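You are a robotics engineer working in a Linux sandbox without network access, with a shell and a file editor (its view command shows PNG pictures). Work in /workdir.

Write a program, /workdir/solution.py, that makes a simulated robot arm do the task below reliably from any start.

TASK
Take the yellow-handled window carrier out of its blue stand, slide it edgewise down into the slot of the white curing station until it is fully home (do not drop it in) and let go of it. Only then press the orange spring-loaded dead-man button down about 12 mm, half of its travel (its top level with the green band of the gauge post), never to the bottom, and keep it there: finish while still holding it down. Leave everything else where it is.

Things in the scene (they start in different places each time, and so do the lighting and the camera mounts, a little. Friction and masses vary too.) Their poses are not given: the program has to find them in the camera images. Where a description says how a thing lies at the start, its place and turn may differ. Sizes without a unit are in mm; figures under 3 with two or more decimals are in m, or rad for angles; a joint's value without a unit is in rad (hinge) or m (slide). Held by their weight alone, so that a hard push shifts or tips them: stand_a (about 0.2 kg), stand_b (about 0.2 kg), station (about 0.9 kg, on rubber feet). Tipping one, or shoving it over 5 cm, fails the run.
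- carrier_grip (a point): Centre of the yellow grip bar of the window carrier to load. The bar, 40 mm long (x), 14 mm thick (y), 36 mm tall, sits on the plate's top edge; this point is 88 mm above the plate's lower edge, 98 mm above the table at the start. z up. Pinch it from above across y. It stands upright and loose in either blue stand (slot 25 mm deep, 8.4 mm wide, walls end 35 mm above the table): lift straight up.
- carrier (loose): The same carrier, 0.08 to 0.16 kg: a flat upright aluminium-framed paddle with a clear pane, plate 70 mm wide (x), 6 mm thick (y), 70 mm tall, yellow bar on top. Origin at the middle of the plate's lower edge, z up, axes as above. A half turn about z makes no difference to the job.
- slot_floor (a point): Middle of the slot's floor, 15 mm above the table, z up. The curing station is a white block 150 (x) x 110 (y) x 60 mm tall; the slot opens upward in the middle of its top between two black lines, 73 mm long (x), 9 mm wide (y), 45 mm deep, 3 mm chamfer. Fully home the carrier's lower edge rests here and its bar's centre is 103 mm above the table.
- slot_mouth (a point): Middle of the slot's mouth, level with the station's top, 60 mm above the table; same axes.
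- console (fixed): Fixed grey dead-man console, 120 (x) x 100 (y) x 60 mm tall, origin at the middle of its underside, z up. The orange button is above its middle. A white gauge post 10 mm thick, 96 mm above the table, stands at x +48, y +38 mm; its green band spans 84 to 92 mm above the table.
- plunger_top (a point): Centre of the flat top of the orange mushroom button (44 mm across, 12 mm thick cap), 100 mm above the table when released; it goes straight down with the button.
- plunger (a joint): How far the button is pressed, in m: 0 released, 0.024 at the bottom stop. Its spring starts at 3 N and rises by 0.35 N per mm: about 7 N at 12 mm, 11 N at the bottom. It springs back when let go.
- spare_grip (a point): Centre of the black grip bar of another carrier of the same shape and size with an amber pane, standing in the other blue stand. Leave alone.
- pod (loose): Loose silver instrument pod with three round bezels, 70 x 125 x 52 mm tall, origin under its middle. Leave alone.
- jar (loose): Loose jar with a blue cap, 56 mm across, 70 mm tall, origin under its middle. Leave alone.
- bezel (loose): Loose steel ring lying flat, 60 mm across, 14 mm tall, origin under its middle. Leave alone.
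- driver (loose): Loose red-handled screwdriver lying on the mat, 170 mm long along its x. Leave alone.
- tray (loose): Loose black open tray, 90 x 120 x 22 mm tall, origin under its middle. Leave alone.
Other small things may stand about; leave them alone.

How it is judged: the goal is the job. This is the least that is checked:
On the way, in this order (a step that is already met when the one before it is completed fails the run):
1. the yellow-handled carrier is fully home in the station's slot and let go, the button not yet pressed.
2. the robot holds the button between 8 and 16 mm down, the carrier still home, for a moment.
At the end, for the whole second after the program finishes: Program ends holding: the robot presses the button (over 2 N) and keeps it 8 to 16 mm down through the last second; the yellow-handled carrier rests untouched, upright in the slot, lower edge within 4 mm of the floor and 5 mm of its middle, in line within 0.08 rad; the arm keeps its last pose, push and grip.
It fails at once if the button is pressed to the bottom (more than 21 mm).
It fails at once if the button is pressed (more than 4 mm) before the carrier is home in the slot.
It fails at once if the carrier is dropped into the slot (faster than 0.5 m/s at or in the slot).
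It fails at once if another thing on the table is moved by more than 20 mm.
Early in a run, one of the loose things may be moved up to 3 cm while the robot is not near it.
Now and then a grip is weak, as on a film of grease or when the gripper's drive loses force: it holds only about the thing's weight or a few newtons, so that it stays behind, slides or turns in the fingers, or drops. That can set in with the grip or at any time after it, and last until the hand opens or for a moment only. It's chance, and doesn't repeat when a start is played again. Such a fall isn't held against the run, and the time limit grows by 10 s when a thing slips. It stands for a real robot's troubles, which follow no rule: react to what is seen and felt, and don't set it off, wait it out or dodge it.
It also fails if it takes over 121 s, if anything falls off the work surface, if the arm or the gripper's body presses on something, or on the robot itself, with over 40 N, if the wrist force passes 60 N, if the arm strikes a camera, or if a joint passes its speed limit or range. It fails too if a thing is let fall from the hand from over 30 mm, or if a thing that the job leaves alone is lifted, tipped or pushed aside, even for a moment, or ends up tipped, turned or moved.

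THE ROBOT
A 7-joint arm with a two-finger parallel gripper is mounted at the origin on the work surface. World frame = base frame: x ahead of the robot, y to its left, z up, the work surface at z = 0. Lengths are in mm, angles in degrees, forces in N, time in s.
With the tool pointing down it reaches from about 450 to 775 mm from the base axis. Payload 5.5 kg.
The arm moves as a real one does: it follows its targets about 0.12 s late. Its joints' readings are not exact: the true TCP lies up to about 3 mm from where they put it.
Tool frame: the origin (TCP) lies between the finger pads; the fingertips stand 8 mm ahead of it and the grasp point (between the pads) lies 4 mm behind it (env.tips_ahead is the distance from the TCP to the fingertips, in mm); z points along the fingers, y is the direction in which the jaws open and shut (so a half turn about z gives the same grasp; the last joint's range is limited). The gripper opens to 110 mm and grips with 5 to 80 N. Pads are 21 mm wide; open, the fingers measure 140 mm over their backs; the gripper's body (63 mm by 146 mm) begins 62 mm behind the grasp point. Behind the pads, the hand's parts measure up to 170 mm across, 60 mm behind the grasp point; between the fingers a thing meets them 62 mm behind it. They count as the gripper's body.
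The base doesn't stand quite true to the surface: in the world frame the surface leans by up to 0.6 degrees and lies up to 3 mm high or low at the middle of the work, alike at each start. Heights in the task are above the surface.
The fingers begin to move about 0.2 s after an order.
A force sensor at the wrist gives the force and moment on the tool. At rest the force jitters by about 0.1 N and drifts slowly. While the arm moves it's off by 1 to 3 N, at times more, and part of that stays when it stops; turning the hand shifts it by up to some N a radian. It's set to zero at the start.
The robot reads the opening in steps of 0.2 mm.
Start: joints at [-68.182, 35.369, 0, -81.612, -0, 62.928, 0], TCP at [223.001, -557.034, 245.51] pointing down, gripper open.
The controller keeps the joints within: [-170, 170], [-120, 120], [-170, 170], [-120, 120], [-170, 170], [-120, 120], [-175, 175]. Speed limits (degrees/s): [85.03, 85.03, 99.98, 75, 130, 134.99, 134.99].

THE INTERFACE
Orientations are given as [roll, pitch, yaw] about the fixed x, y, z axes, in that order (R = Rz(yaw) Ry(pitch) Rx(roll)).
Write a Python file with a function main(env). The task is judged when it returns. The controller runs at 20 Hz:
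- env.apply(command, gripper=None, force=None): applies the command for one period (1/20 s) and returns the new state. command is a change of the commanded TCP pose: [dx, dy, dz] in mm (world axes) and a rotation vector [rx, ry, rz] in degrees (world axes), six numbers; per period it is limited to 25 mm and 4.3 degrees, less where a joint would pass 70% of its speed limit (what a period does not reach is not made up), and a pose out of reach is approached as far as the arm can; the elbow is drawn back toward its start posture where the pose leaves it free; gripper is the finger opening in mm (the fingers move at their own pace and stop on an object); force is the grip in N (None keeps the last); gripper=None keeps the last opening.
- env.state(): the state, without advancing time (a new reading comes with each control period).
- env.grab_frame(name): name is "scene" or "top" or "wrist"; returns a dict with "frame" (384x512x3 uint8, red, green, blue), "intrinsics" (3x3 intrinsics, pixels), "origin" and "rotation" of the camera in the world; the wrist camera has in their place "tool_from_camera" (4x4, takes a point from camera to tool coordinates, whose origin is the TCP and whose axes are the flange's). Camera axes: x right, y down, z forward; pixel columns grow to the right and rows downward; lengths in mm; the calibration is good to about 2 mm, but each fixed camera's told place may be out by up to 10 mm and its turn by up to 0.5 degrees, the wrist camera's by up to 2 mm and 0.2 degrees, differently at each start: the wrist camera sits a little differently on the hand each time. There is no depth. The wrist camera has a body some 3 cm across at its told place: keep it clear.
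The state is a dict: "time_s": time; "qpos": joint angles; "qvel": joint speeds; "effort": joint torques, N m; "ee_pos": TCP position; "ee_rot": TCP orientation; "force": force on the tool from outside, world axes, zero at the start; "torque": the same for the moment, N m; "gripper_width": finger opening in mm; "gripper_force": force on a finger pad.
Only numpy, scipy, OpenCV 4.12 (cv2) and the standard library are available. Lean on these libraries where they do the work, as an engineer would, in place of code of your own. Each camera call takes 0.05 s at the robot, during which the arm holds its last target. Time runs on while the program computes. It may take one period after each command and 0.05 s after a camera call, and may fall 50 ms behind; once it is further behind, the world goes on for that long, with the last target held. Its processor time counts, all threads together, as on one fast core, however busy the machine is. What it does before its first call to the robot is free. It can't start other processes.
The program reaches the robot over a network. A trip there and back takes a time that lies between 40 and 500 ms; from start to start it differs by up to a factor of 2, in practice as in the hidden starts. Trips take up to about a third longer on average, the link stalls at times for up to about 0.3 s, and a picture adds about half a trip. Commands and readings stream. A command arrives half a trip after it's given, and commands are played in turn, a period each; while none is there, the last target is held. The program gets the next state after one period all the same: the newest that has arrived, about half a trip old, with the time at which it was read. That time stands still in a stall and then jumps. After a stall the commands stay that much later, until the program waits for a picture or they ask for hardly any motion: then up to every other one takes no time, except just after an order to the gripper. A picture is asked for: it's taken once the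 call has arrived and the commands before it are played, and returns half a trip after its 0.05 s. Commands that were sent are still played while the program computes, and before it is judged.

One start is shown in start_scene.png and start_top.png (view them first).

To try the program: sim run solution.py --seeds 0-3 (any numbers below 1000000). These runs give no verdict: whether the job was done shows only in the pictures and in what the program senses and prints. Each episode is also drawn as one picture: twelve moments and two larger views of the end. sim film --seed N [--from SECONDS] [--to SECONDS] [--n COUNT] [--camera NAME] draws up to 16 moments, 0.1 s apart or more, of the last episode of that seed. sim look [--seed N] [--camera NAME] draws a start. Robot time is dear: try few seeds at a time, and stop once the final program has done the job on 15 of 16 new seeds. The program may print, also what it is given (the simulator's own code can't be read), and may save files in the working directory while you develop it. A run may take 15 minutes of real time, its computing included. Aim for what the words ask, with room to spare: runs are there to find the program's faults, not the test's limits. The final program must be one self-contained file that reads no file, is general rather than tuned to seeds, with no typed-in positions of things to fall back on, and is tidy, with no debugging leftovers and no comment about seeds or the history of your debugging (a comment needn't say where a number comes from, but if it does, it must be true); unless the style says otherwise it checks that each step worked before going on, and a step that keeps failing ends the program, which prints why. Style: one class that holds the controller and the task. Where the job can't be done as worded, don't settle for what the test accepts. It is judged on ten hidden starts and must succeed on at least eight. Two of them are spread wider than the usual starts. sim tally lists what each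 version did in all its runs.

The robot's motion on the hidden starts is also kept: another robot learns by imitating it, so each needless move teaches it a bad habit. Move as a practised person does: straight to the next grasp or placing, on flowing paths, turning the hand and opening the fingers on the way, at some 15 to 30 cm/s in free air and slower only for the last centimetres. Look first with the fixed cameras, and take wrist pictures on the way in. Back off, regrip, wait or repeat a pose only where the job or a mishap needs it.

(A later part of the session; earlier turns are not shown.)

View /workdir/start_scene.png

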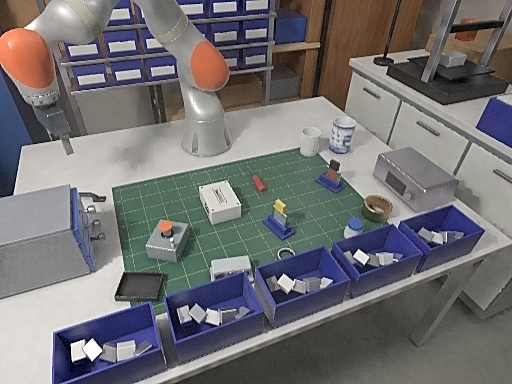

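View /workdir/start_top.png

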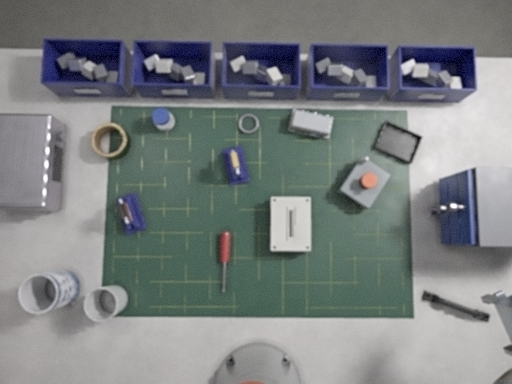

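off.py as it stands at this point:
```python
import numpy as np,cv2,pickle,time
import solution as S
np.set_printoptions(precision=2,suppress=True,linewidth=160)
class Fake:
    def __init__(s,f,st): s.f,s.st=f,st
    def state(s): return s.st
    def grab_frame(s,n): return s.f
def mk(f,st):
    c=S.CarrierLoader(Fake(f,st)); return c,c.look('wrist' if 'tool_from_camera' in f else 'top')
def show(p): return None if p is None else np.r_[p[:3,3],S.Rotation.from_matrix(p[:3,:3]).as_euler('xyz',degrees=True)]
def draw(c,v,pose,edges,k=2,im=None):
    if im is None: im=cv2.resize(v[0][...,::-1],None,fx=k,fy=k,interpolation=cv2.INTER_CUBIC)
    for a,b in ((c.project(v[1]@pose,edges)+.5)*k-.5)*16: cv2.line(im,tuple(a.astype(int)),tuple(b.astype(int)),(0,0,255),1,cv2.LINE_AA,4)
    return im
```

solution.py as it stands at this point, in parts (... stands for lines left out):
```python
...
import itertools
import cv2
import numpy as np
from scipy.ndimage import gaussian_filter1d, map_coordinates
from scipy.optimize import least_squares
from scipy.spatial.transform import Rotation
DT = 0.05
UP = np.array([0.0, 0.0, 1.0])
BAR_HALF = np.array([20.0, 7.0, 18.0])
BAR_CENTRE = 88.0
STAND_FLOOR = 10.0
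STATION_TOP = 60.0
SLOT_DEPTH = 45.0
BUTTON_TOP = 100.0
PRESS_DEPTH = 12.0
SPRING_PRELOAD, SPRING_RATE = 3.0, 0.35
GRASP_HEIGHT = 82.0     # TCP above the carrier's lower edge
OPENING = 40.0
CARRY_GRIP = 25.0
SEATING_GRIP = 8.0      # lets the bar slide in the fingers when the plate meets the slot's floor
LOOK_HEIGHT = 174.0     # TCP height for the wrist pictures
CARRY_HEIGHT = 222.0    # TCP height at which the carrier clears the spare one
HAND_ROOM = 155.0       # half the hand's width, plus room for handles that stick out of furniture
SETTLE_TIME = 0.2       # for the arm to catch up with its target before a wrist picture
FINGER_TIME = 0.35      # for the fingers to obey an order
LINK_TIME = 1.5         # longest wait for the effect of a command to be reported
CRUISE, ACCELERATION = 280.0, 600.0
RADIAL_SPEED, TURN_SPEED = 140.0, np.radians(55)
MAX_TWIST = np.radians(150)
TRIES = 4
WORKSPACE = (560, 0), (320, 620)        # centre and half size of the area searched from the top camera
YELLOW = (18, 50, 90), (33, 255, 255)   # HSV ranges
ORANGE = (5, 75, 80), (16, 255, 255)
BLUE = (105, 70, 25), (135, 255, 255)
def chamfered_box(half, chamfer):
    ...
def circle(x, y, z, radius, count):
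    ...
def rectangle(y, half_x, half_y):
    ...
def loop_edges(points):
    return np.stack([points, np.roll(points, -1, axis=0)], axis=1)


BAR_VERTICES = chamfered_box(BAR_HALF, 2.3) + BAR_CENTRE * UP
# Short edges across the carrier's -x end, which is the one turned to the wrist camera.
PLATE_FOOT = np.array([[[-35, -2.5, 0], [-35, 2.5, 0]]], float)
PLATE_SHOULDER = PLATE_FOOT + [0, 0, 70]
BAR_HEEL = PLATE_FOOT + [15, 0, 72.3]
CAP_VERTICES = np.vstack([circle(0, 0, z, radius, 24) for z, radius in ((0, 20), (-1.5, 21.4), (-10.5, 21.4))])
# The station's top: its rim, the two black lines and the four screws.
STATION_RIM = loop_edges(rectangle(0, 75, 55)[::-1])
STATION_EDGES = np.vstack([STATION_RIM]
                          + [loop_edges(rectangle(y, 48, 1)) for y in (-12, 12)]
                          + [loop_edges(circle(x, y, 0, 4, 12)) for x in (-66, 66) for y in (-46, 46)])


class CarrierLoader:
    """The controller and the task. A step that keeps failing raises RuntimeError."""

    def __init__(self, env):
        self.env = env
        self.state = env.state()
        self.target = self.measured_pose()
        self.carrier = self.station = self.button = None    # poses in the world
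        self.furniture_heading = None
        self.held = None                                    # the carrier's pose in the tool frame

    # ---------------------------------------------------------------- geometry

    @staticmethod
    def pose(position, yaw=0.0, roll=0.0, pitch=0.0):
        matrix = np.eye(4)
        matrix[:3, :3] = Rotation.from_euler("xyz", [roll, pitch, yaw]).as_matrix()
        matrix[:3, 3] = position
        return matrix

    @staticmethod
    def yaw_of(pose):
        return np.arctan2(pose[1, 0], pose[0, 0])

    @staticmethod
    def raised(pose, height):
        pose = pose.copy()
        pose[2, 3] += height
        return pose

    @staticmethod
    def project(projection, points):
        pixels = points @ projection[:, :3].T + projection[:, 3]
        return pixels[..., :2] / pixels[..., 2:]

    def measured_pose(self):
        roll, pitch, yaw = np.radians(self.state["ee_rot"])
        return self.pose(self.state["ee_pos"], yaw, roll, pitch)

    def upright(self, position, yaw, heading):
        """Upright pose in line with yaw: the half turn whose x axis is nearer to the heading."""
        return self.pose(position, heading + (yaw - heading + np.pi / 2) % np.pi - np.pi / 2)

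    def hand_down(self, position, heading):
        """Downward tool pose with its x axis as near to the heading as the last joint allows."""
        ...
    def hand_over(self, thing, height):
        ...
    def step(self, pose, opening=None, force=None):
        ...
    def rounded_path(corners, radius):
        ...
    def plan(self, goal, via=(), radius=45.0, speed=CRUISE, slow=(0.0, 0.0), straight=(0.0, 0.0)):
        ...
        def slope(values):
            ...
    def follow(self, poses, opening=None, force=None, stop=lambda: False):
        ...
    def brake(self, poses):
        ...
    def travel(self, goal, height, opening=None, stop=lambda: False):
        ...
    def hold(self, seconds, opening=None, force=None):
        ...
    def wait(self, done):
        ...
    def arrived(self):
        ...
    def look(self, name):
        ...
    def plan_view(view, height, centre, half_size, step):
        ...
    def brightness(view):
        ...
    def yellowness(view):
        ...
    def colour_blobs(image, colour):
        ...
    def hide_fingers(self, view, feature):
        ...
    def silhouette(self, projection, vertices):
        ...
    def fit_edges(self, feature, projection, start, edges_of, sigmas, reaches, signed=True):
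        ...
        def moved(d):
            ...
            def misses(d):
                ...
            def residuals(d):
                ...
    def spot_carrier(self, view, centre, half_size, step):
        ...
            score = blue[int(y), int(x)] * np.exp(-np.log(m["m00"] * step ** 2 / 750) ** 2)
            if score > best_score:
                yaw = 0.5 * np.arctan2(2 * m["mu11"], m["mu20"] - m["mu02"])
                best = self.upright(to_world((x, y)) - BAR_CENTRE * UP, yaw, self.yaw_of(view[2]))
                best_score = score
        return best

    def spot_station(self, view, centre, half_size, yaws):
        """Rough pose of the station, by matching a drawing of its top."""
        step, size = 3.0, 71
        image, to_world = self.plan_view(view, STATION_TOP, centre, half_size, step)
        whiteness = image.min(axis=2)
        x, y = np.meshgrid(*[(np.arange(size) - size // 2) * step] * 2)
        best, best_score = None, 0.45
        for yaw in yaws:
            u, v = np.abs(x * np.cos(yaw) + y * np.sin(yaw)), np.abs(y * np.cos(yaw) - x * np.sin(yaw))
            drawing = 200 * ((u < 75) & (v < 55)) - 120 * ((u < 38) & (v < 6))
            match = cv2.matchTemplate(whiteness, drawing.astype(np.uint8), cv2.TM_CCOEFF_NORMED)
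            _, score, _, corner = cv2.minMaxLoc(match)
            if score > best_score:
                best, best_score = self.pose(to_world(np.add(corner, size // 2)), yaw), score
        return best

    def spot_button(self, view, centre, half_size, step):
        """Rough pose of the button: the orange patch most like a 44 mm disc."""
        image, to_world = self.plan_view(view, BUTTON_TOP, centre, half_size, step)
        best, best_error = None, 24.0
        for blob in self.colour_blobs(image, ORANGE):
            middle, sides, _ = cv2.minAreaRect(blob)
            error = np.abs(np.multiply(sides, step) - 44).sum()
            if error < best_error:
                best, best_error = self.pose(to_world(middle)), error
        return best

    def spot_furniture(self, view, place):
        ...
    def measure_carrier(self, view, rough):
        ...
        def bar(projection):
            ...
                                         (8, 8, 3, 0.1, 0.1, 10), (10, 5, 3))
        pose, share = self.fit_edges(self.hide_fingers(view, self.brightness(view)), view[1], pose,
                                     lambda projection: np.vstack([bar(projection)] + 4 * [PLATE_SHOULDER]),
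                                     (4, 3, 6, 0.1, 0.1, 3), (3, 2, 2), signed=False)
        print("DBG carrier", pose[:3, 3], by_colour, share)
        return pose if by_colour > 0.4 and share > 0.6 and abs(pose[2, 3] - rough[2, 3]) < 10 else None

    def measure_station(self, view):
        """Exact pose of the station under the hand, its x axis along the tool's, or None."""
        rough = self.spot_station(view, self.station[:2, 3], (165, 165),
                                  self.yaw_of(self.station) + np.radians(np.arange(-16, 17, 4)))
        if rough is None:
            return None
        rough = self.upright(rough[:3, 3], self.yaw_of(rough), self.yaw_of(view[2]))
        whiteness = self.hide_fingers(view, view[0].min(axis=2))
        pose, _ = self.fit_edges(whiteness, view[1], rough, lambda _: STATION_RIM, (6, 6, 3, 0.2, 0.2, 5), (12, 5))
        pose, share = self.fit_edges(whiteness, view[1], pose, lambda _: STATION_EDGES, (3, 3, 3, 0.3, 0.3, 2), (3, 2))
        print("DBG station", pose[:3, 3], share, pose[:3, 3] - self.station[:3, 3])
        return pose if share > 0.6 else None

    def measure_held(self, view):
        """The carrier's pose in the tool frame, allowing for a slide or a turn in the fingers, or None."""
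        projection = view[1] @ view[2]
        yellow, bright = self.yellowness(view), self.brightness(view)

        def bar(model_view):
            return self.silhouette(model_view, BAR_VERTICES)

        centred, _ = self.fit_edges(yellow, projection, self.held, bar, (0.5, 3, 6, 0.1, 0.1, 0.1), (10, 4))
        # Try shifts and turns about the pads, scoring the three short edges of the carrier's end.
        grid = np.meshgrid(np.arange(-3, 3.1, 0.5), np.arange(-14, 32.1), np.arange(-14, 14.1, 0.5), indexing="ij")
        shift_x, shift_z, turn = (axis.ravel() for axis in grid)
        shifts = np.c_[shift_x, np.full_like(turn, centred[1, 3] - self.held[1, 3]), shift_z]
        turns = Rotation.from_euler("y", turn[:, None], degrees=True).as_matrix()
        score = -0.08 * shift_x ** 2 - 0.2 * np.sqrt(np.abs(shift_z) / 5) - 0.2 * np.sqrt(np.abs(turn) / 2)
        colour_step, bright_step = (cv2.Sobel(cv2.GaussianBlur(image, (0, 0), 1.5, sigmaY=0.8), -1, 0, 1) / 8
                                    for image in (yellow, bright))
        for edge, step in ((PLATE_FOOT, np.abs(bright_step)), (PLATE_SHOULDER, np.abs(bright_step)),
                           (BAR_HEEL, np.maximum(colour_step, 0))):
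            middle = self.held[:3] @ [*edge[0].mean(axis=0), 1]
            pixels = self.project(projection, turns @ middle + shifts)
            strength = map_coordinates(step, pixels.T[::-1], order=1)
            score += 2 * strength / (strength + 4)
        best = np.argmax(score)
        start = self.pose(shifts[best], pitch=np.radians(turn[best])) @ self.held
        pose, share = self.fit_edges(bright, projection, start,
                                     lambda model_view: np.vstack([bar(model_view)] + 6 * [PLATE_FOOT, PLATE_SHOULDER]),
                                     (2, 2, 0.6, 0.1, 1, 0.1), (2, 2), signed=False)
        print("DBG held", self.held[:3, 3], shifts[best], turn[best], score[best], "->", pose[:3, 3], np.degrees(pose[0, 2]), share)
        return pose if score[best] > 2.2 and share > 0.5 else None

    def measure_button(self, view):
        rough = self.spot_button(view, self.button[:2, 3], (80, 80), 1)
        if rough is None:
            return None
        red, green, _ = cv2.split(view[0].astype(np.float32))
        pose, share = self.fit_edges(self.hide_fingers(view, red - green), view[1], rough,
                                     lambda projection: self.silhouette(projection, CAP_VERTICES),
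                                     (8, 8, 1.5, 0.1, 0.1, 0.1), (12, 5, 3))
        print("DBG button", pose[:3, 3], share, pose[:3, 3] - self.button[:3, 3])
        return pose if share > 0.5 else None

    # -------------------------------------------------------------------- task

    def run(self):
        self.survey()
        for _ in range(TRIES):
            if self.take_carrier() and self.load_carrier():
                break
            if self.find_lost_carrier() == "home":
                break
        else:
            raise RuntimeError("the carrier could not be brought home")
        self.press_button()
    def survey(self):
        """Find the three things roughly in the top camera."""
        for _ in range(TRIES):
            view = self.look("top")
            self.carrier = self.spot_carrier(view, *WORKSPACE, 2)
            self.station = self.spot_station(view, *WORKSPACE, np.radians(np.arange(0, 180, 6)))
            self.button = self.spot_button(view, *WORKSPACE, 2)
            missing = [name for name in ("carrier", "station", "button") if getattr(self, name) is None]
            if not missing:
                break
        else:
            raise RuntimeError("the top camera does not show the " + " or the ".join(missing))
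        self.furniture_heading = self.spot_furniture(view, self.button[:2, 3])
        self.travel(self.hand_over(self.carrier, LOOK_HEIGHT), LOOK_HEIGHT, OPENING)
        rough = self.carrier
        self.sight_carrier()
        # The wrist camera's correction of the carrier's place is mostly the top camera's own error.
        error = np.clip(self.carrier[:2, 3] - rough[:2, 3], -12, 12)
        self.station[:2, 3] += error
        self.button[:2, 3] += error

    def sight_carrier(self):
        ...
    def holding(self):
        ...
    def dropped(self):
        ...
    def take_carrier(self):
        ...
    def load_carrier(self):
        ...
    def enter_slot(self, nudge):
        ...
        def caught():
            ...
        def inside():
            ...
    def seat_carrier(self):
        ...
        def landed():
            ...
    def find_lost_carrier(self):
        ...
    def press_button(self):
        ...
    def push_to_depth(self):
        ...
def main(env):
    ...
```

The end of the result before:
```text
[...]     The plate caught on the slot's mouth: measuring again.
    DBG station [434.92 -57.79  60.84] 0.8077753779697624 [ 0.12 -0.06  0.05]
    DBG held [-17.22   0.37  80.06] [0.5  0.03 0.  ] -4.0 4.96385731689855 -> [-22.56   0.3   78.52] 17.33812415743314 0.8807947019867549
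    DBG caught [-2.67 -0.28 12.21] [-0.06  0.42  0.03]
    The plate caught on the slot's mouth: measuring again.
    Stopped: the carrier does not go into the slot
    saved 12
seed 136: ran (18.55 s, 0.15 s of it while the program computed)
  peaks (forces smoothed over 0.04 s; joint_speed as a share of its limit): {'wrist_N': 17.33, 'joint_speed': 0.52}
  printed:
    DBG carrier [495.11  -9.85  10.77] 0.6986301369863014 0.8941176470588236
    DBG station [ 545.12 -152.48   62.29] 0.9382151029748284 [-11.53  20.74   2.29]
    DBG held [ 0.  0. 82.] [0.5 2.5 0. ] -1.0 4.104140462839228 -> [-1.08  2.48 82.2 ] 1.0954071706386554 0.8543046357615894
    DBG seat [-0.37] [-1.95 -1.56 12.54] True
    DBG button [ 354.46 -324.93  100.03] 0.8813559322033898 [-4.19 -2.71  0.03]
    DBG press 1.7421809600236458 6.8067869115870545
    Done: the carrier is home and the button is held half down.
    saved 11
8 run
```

```bash
cd /workdir; cat > t9.py <<'E'
from off import *
import sys
Fake.apply=lambda s,*a: s.st
ims=[]
for arg in sys.argv[1:]:
    i,j=map(int,arg.split(':'))
    pics,log=pickle.load(open(f'data/r{i}.pkl','rb'))
    c,v=mk(*pics[0][:2]); st=c.spot_station(v,*S.WORKSPACE,np.radians(np.arange(0,180,6)))
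    c,v=mk(*pics[j][:2]); c.station=st; c.held=c.pose((0,0,82),roll=np.pi)
    print(arg); t=time.process_time(); q=c.measure_station(v); h=c.measure_held(v); print(time.process_time()-t)
    im=cv2.resize(v[0][...,::-1],None,fx=2,fy=2,interpolation=cv2.INTER_CUBIC)
    if q is not None: draw(c,v,q,S.STATION_EDGES,2,im); print(show(q))
    if h is not None: draw(c,v,v[2]@h,np.vstack([S.PLATE_FOOT,S.PLATE_SHOULDER,S.BAR_HEEL]),2,im)
    ims.append(im[:700,230:880])
while len(ims)%3: ims.append(ims[0]*0)
cv2.imwrite('m.png',np.vstack([np.hstack(ims[i:i+3]) for i in range(0,len(ims),3)]))
E
python3 t9.py 8:2 8:3 6:2 5:2 9:2 12:2
```

View /workdir/m.png

```text
8:2
DBG station [ 438.32 -181.66   61.71] 0.7966507177033493 [-14.68  -5.66   1.71]
DBG held [ 0.  0. 82.] [0.  1.2 0. ] 0.0 4.2682400941848755 -> [-0.02  1.23 82.29] 0.29354165632548096 0.7483443708609272
0.247162565
[ 438.32 -181.66   61.71   -0.05   -0.01  164.49]
8:3
DBG station [ 435.79 -181.02   61.97] 0.8018433179723502 [-17.21  -5.02   1.97]
DBG held [ 0.  0. 82.] [ 1.    1.06 -1.  ] -9.5 4.41081809951286 -> [-12.53   1.01  80.12] 9.561344615286062 0.8355263157894737
0.20736135900000008
[ 435.79 -181.02   61.97   -0.03   -0.05  164.48]
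6:2
DBG station [480.38   7.33  63.  ] 0.9106382978723404 [15.38 24.33  3.  ]
DBG held [ 0.  0. 82.] [-0.5  -0.54  0.  ] -10.5 4.286920157250021 -> [-15.61  -0.49  80.62] 10.54156594010338 0.7564102564102564
0.14384878300000015
[ 480.38    7.33   63.     -0.01    0.1  -174.16]
5:2
DBG station [ 611.21 -131.78   49.49] 0.20476190476190476 [-15.79 -57.78 -10.51]
DBG held [ 0.  0. 82.] [0.5  1.39 0.  ] -0.5 4.029731397628784 -> [-0.39  1.55 82.26] 0.710177895602609 0.7814569536423841
0.1626831270000002
9:2
DBG station [668.73 -62.92  62.21] 0.7886363636363637 [ -6.27 -18.92   2.21]
DBG held [ 0.  0. 82.] [0.5 0.8 0. ] -0.5 4.630353217124939 -> [-0.49  1.01 82.28] 0.6233098488564314 0.8079470198675497
0.15578541599999962
[668.73 -62.92  62.21  -0.1   -0.11 169.73]
12:2
DBG station [436.03 -57.14  60.49] 0.7337962962962963 [  7.03 -31.14   0.49]
DBG held [ 0.  0. 82.] [0.   0.57 0.  ] 0.0 4.766839861869812 -> [-0.56  0.71 82.14] 0.6274425914147118 0.8344370860927153
0.1597068199999998
[ 436.03  -57.14   60.49   -0.03   -0.04 -166.24]
```

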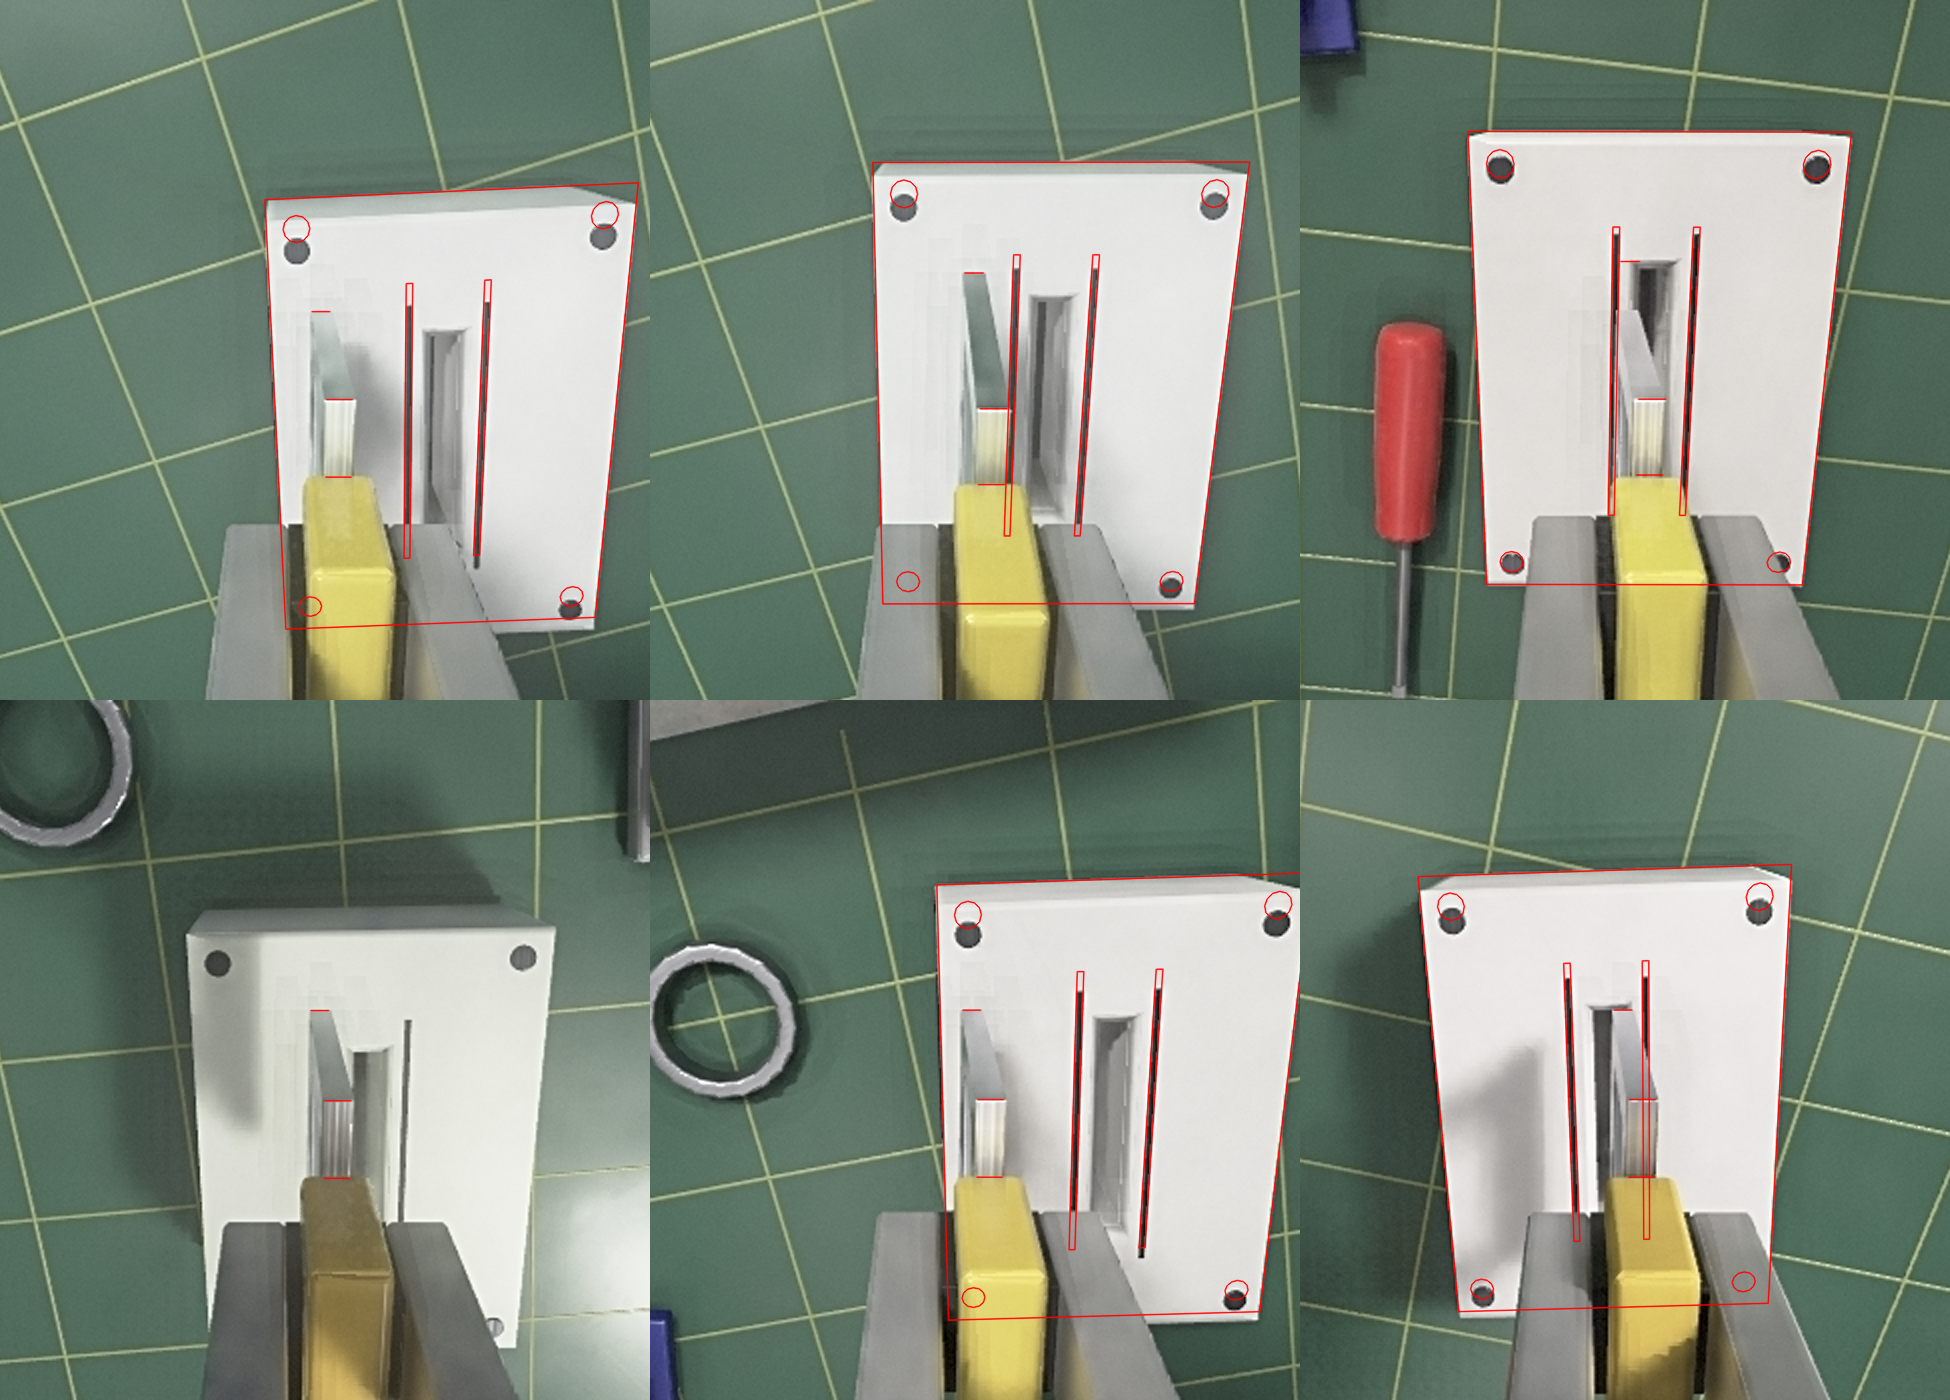

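```bash
cd /workdir; python3 - <<'E'
s=open('solution.py').read()
a=s.index('    def spot_station('); b=s.index('    def spot_button(')
s=s[:a]+'''    @staticmethod
    def match_turned(image, drawing, size, step, yaws, method):
        """Best match of drawing(|x|, |y|) in a plan view over the given yaws: (score, pixel, yaw)."""
        x, y = np.meshgrid(*[(np.arange(size) - size // 2) * step] * 2)
        matches = []
        for yaw in yaws:
            template = drawing(np.abs(x * np.cos(yaw) + y * np.sin(yaw)), np.abs(y * np.cos(yaw) - x * np.sin(yaw)))
            _, score, _, corner = cv2.minMaxLoc(cv2.matchTemplate(np.float32(image), np.float32(template), method))
            matches.append((score, np.add(corner, size // 2), yaw))
        return max(matches, key=lambda match: match[0])

    def spot_station(self, view):
        """Rough pose of the station in the top camera: a white rectangle with a dark slot."""
        image, to_world = self.plan_view(view, STATION_TOP, *WORKSPACE, 3)
        score, pixel, yaw = self.match_turned(
            image.min(axis=2), lambda x, y: 1.0 * ((x < 75) & (y < 55)) - 0.6 * ((x < 38) & (y < 6)),
            71, 3, np.radians(np.arange(0, 180, 6)), cv2.TM_CCOEFF_NORMED)
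        return self.pose(to_world(pixel), yaw) if score > 0.45 else None

'''+s[b:]
s=s.replace("self.spot_station(view, *WORKSPACE, np.radians(np.arange(0, 180, 6)))","self.spot_station(view)")
a=s.index('    def measure_station('); b=s.index('    def measure_button(')
s=s[:a]+'''    def measure_station(self, view):
        """Exact pose of the station under the hand, its x axis along the tool's, or None."""
        whiteness = self.hide_fingers(view, view[0].min(axis=2))
        image, to_world = self.plan_view((np.nan_to_num(whiteness), view[1]), self.station[2, 3],
                                         self.station[:2, 3], (145, 145), 1.5)
        marks = cv2.morphologyEx(image, cv2.MORPH_BLACKHAT, cv2.getStructuringElement(cv2.MORPH_ELLIPSE, (9, 9)))

        def screws_and_lines(x, y):
            from_screw = np.hypot(x - 66, y - 46)
            return 1.0 * (from_screw < 4) - 0.5 * (abs(from_screw - 6.5) < 1.5) + 0.15 * ((x < 48) & (abs(y - 12) < 1.5))

        _, pixel, yaw = self.match_turned(marks, screws_and_lines, 119, 1.5,
                                          self.yaw_of(self.station) + np.radians(np.arange(-16, 17, 2)), cv2.TM_CCORR)
        rough = self.upright(to_world(pixel), yaw, self.yaw_of(view[2]))
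        # Where a side wall faces the camera, the wall's foot would be taken for the rim.
        camera = (np.linalg.inv(rough) @ view[2])[:3] @ [*WRIST_CAMERA, 1]
        middles = STATION_RIM.mean(axis=1)
        edges = np.vstack([STATION_MARKS, STATION_RIM[np.sum((camera - middles) * middles, axis=1) < -300]])
        pose, share = self.fit_edges(whiteness, view[1], rough, lambda _: edges, (4, 4, 5, 0.3, 0.3, 3), (6, 3, 2))
        print("DBG station", pose[:3, 3], share, pose[:3, 3] - self.station[:3, 3], np.round(np.degrees(pose[:2, 2]), 2))
        return pose if share > 0.7 else None

    def measure_held(self, view):
        """The carrier's pose in the tool frame, allowing for a slide or a turn in the fingers, or None."""
        projection = view[1] @ view[2]
        yellow, bright = self.yellowness(view), self.brightness(view)

        def bar(model_view):
            return self.silhouette(model_view, BAR_VERTICES)

        def steps(image, along_rows):
            blurred = cv2.GaussianBlur(image, (0, 0), 1.5 if along_rows else 0.8, sigmaY=0.8 if along_rows else 1.5)
            return cv2.Sobel(blurred, -1, int(not along_rows), int(along_rows)) / 8

        centred, _ = self.fit_edges(yellow, projection, self.held, bar, (0.5, 3, 6, 0.1, 0.1, 0.1), (10, 4))
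        # Try shifts and turns about the pads, scoring the edges of the carrier's near end.
        grid = np.meshgrid(np.arange(-2, 2.1, 0.5), np.arange(-12, 32.1), np.arange(-14, 14.1, 0.5), indexing="ij")
        shift_x, shift_z, turn = (axis.ravel() for axis in grid)
        shifts = np.c_[shift_x, np.full_like(turn, centred[1, 3] - self.held[1, 3]), shift_z]
        turns = Rotation.from_euler("y", turn[:, None], degrees=True).as_matrix()
        score = -0.1 * shift_x ** 2 - 0.5 * np.tanh(np.abs(shift_z) / 5) - 0.8 * np.tanh((turn / 3) ** 2)
        across, sideways = np.abs(steps(bright, True)), np.abs(steps(bright, False))
        bar_side = np.maximum(-steps(yellow, False), 0)
        cues = [((-35, 0, 0), across, 2), ((-35, 0, 70), across, 2),
                ((-20, 0, 72.3), np.maximum(steps(yellow, True), 0), 2),
                ((-19, 0, 105), cv2.dilate(across, np.ones((5, 1))), 1.5),
                ((-35, 3, 5), sideways, 0.7), ((-35, 3, 15), sideways, 0.5),
                ((-17.7, 7, 80), bar_side, 0.5), ((-17.7, 7, 101), bar_side, 1)]
        for point, image, weight in cues:
            pixels = self.project(projection, turns @ (self.held[:3] @ [*point, 1]) + shifts)
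            strength = map_coordinates(image, pixels.T[::-1], order=1)
            score += weight * strength / (strength + 3)
        best = np.argmax(score)
        start = self.pose(shifts[best], pitch=np.radians(turn[best])) @ self.held
        pose, share = self.fit_edges(bright, projection, start,
                                     lambda model_view: np.vstack([bar(model_view)] + 6 * [PLATE_FOOT, PLATE_SHOULDER]),
                                     (2, 2, 0.6, 0.1, 1, 0.1), (2, 2), signed=False)
        rival = np.where((abs(turn - turn[best]) > 3) | (abs(shift_z - shift_z[best]) > 5), score, -9).max()
        print("DBG held", shifts[best], turn[best], "%.2f %.2f ->" % (score[best], rival), pose[:3, 3], "%.1f %.2f" % (np.degrees(pose[0, 2]), share))
        return pose if score[best] > 4.5 and share > 0.5 else None

'''+s[b:]
s=s.replace('''STATION_EDGES = np.vstack([STATION_RIM]
                          + [loop''','''STATION_MARKS = np.vstack([loop''')
s=s.replace("BAR_HEEL = PLATE_FOOT + [15, 0, 72.3]\n","")
s=s.replace('''        camera = (np.linalg.inv(rough) @ view[2])[:3] @ [*WRIST_CAMERA, 1]
''','''        model_view = view[1] @ rough
        camera = -np.linalg.solve(model_view[:, :3], model_view[:, 3])
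''')
open('solution.py','w').write(s)
s=open('t9.py').read()
s=s.replace("v,*S.WORKSPACE,np.radians(np.arange(0,180,6)))","v)").replace("S.STATION_EDGES","np.vstack([S.STATION_MARKS,S.STATION_RIM])").replace(",S.BAR_HEEL","").replace("; print(show(q))","").replace("; print(time.process_time()-t)","")
open('t9.py','w').write(s)
E
python3 t9.py 0:3 1:3 2:2 3:2 4:2 7:2 10:2 11:2 9:3 12:3 8:4;  python3 t9.py 8:2 8:3 6:2 5:2 9:2 12:2
```

View /workdir/m.png

```text
0:3
DBG station [460.37 -81.1   62.  ] 0.9734939759036144 [7.37 7.9  2.  ] [-0.19  0.07]
DBG held [0.   0.09 0.  ] -1.0 7.34 6.40 -> [-1.59  0.18 82.19] 1.1 0.85
1:3
DBG station [631.86 -23.21  63.8 ] 0.8966861598440545 [ 34.86 -21.21   3.8 ] [-0.16 -0.01]
DBG held [-1.    1.68  0.  ] -0.5 6.35 5.12 -> [-1.7   1.71 81.87] 0.6 0.91
2:2
DBG station [ 556.15 -166.32   64.1 ] 0.9776422764227642 [22.15 -2.32  4.1 ] [-0.22 -0.  ]
DBG held [0.5  0.68 0.  ] -0.5 7.73 6.20 -> [-0.59  0.49 82.17] 0.9 0.83
3:2
DBG station [631.71 -23.22  63.32] 0.9636363636363636 [ 34.71 -21.22   3.32] [-0.17  0.05]
DBG held [0.   2.03 0.  ] -0.5 7.12 5.95 -> [-0.64  2.   82.04] 0.4 0.87
4:2
DBG station [460.07 -80.83  62.17] 0.9478672985781991 [7.07 8.17 2.17] [-0.16  0.1 ]
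DBG held [0.5  0.37 0.  ] -1.0 7.30 6.16 -> [-0.97  0.32 82.17] 1.0 0.79
7:2
DBG station [588.71 -64.98  63.25] 0.9534883720930233 [ -2.29 -20.98   3.25] [-0.2   0.05]
DBG held [1.   0.86 0.  ] -1.0 6.97 5.86 -> [-0.64  0.64 82.16] 1.2 0.79
10:2
DBG station [591.38   6.75  61.78] 0.9164490861618799 [ 6.38 38.75  1.78] [-0.14  0.04]
DBG held [0.   2.13 0.  ] 0.0 7.57 6.34 -> [-0.49  2.12 82.24] 0.7 0.79
11:2
DBG station [ 545.17 -152.46   62.26] 0.9202127659574468 [-15.83  14.54   2.26] [-0.16  0.02]
DBG held [0.5 2.5 0. ] -1.0 7.73 6.41 -> [-1.08  2.48 82.2 ] 1.1 0.85
9:3
DBG station [663.21 -62.12  61.84] 0.9207650273224044 [-11.79 -18.12   1.84] [-0.16 -0.05]
DBG held [1.   0.88 0.  ] -7.0 7.63 6.61 -> [-9.09  0.83 81.43] 7.2 0.85
12:3
DBG station [432.01 -58.17  59.83] 0.9561855670103093 [  3.01 -32.17  -0.17] [-0.25  0.02]
DBG held [1.   0.71 0.  ] -8.0 7.85 6.83 -> [-10.51   0.54  81.24] 8.1 0.86
8:4
DBG station [ 432.22 -180.2    61.54] 0.9105691056910569 [-20.78  -4.2    1.54] [-0.19 -0.01]
DBG held [ 0.5   1.17 -7.  ] -14.0 5.09 4.43 -> [-19.     1.42  73.02] 14.0 0.49
8:2
DBG station [ 432.15 -180.18   60.88] 0.9686411149825784 [-20.85  -4.18   0.88] [-0.15  0.06]
DBG held [0.  1.2 0. ] 0.0 7.48 6.42 -> [-0.02  1.23 82.29] 0.3 0.75
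8:3
DBG station [ 432.12 -180.09   61.64] 0.928374655647383 [-20.88  -4.09   1.64] [-0.18  0.  ]
DBG held [ 1.    1.06 -1.  ] -9.5 7.58 6.70 -> [-12.53   1.01  80.12] 9.6 0.84
6:2
DBG station [478.98   7.15  62.6 ] 0.9458128078817734 [13.98 24.15  2.6 ] [-0.2   0.06]
DBG held [ 0.   -0.54  0.  ] -0.5 7.49 6.67 -> [-0.58 -0.27 81.98] 0.5 0.78
5:2
DBG station [613.86 -65.02  62.82] 0.7401812688821753 [-13.14   8.98   2.82] [-0.07 -0.01]
DBG held [0.5  1.39 0.  ] -0.5 7.52 5.98 -> [-0.39  1.55 82.26] 0.7 0.78
9:2
DBG station [663.23 -62.39  60.66] 0.9391025641025641 [-11.77 -18.39   0.66] [-0.19  0.07]
DBG held [0.5 0.8 1. ] -0.5 8.01 6.73 -> [-0.29  0.9  83.18] 0.7 0.84
12:2
DBG station [431.86 -58.14  60.09] 0.8666666666666667 [  2.86 -32.14   0.09] [-0.17  0.05]
DBG held [0.5  0.57 1.  ] -0.5 8.35 7.30 -> [-0.4   0.59 83.06] 0.8 0.85
```

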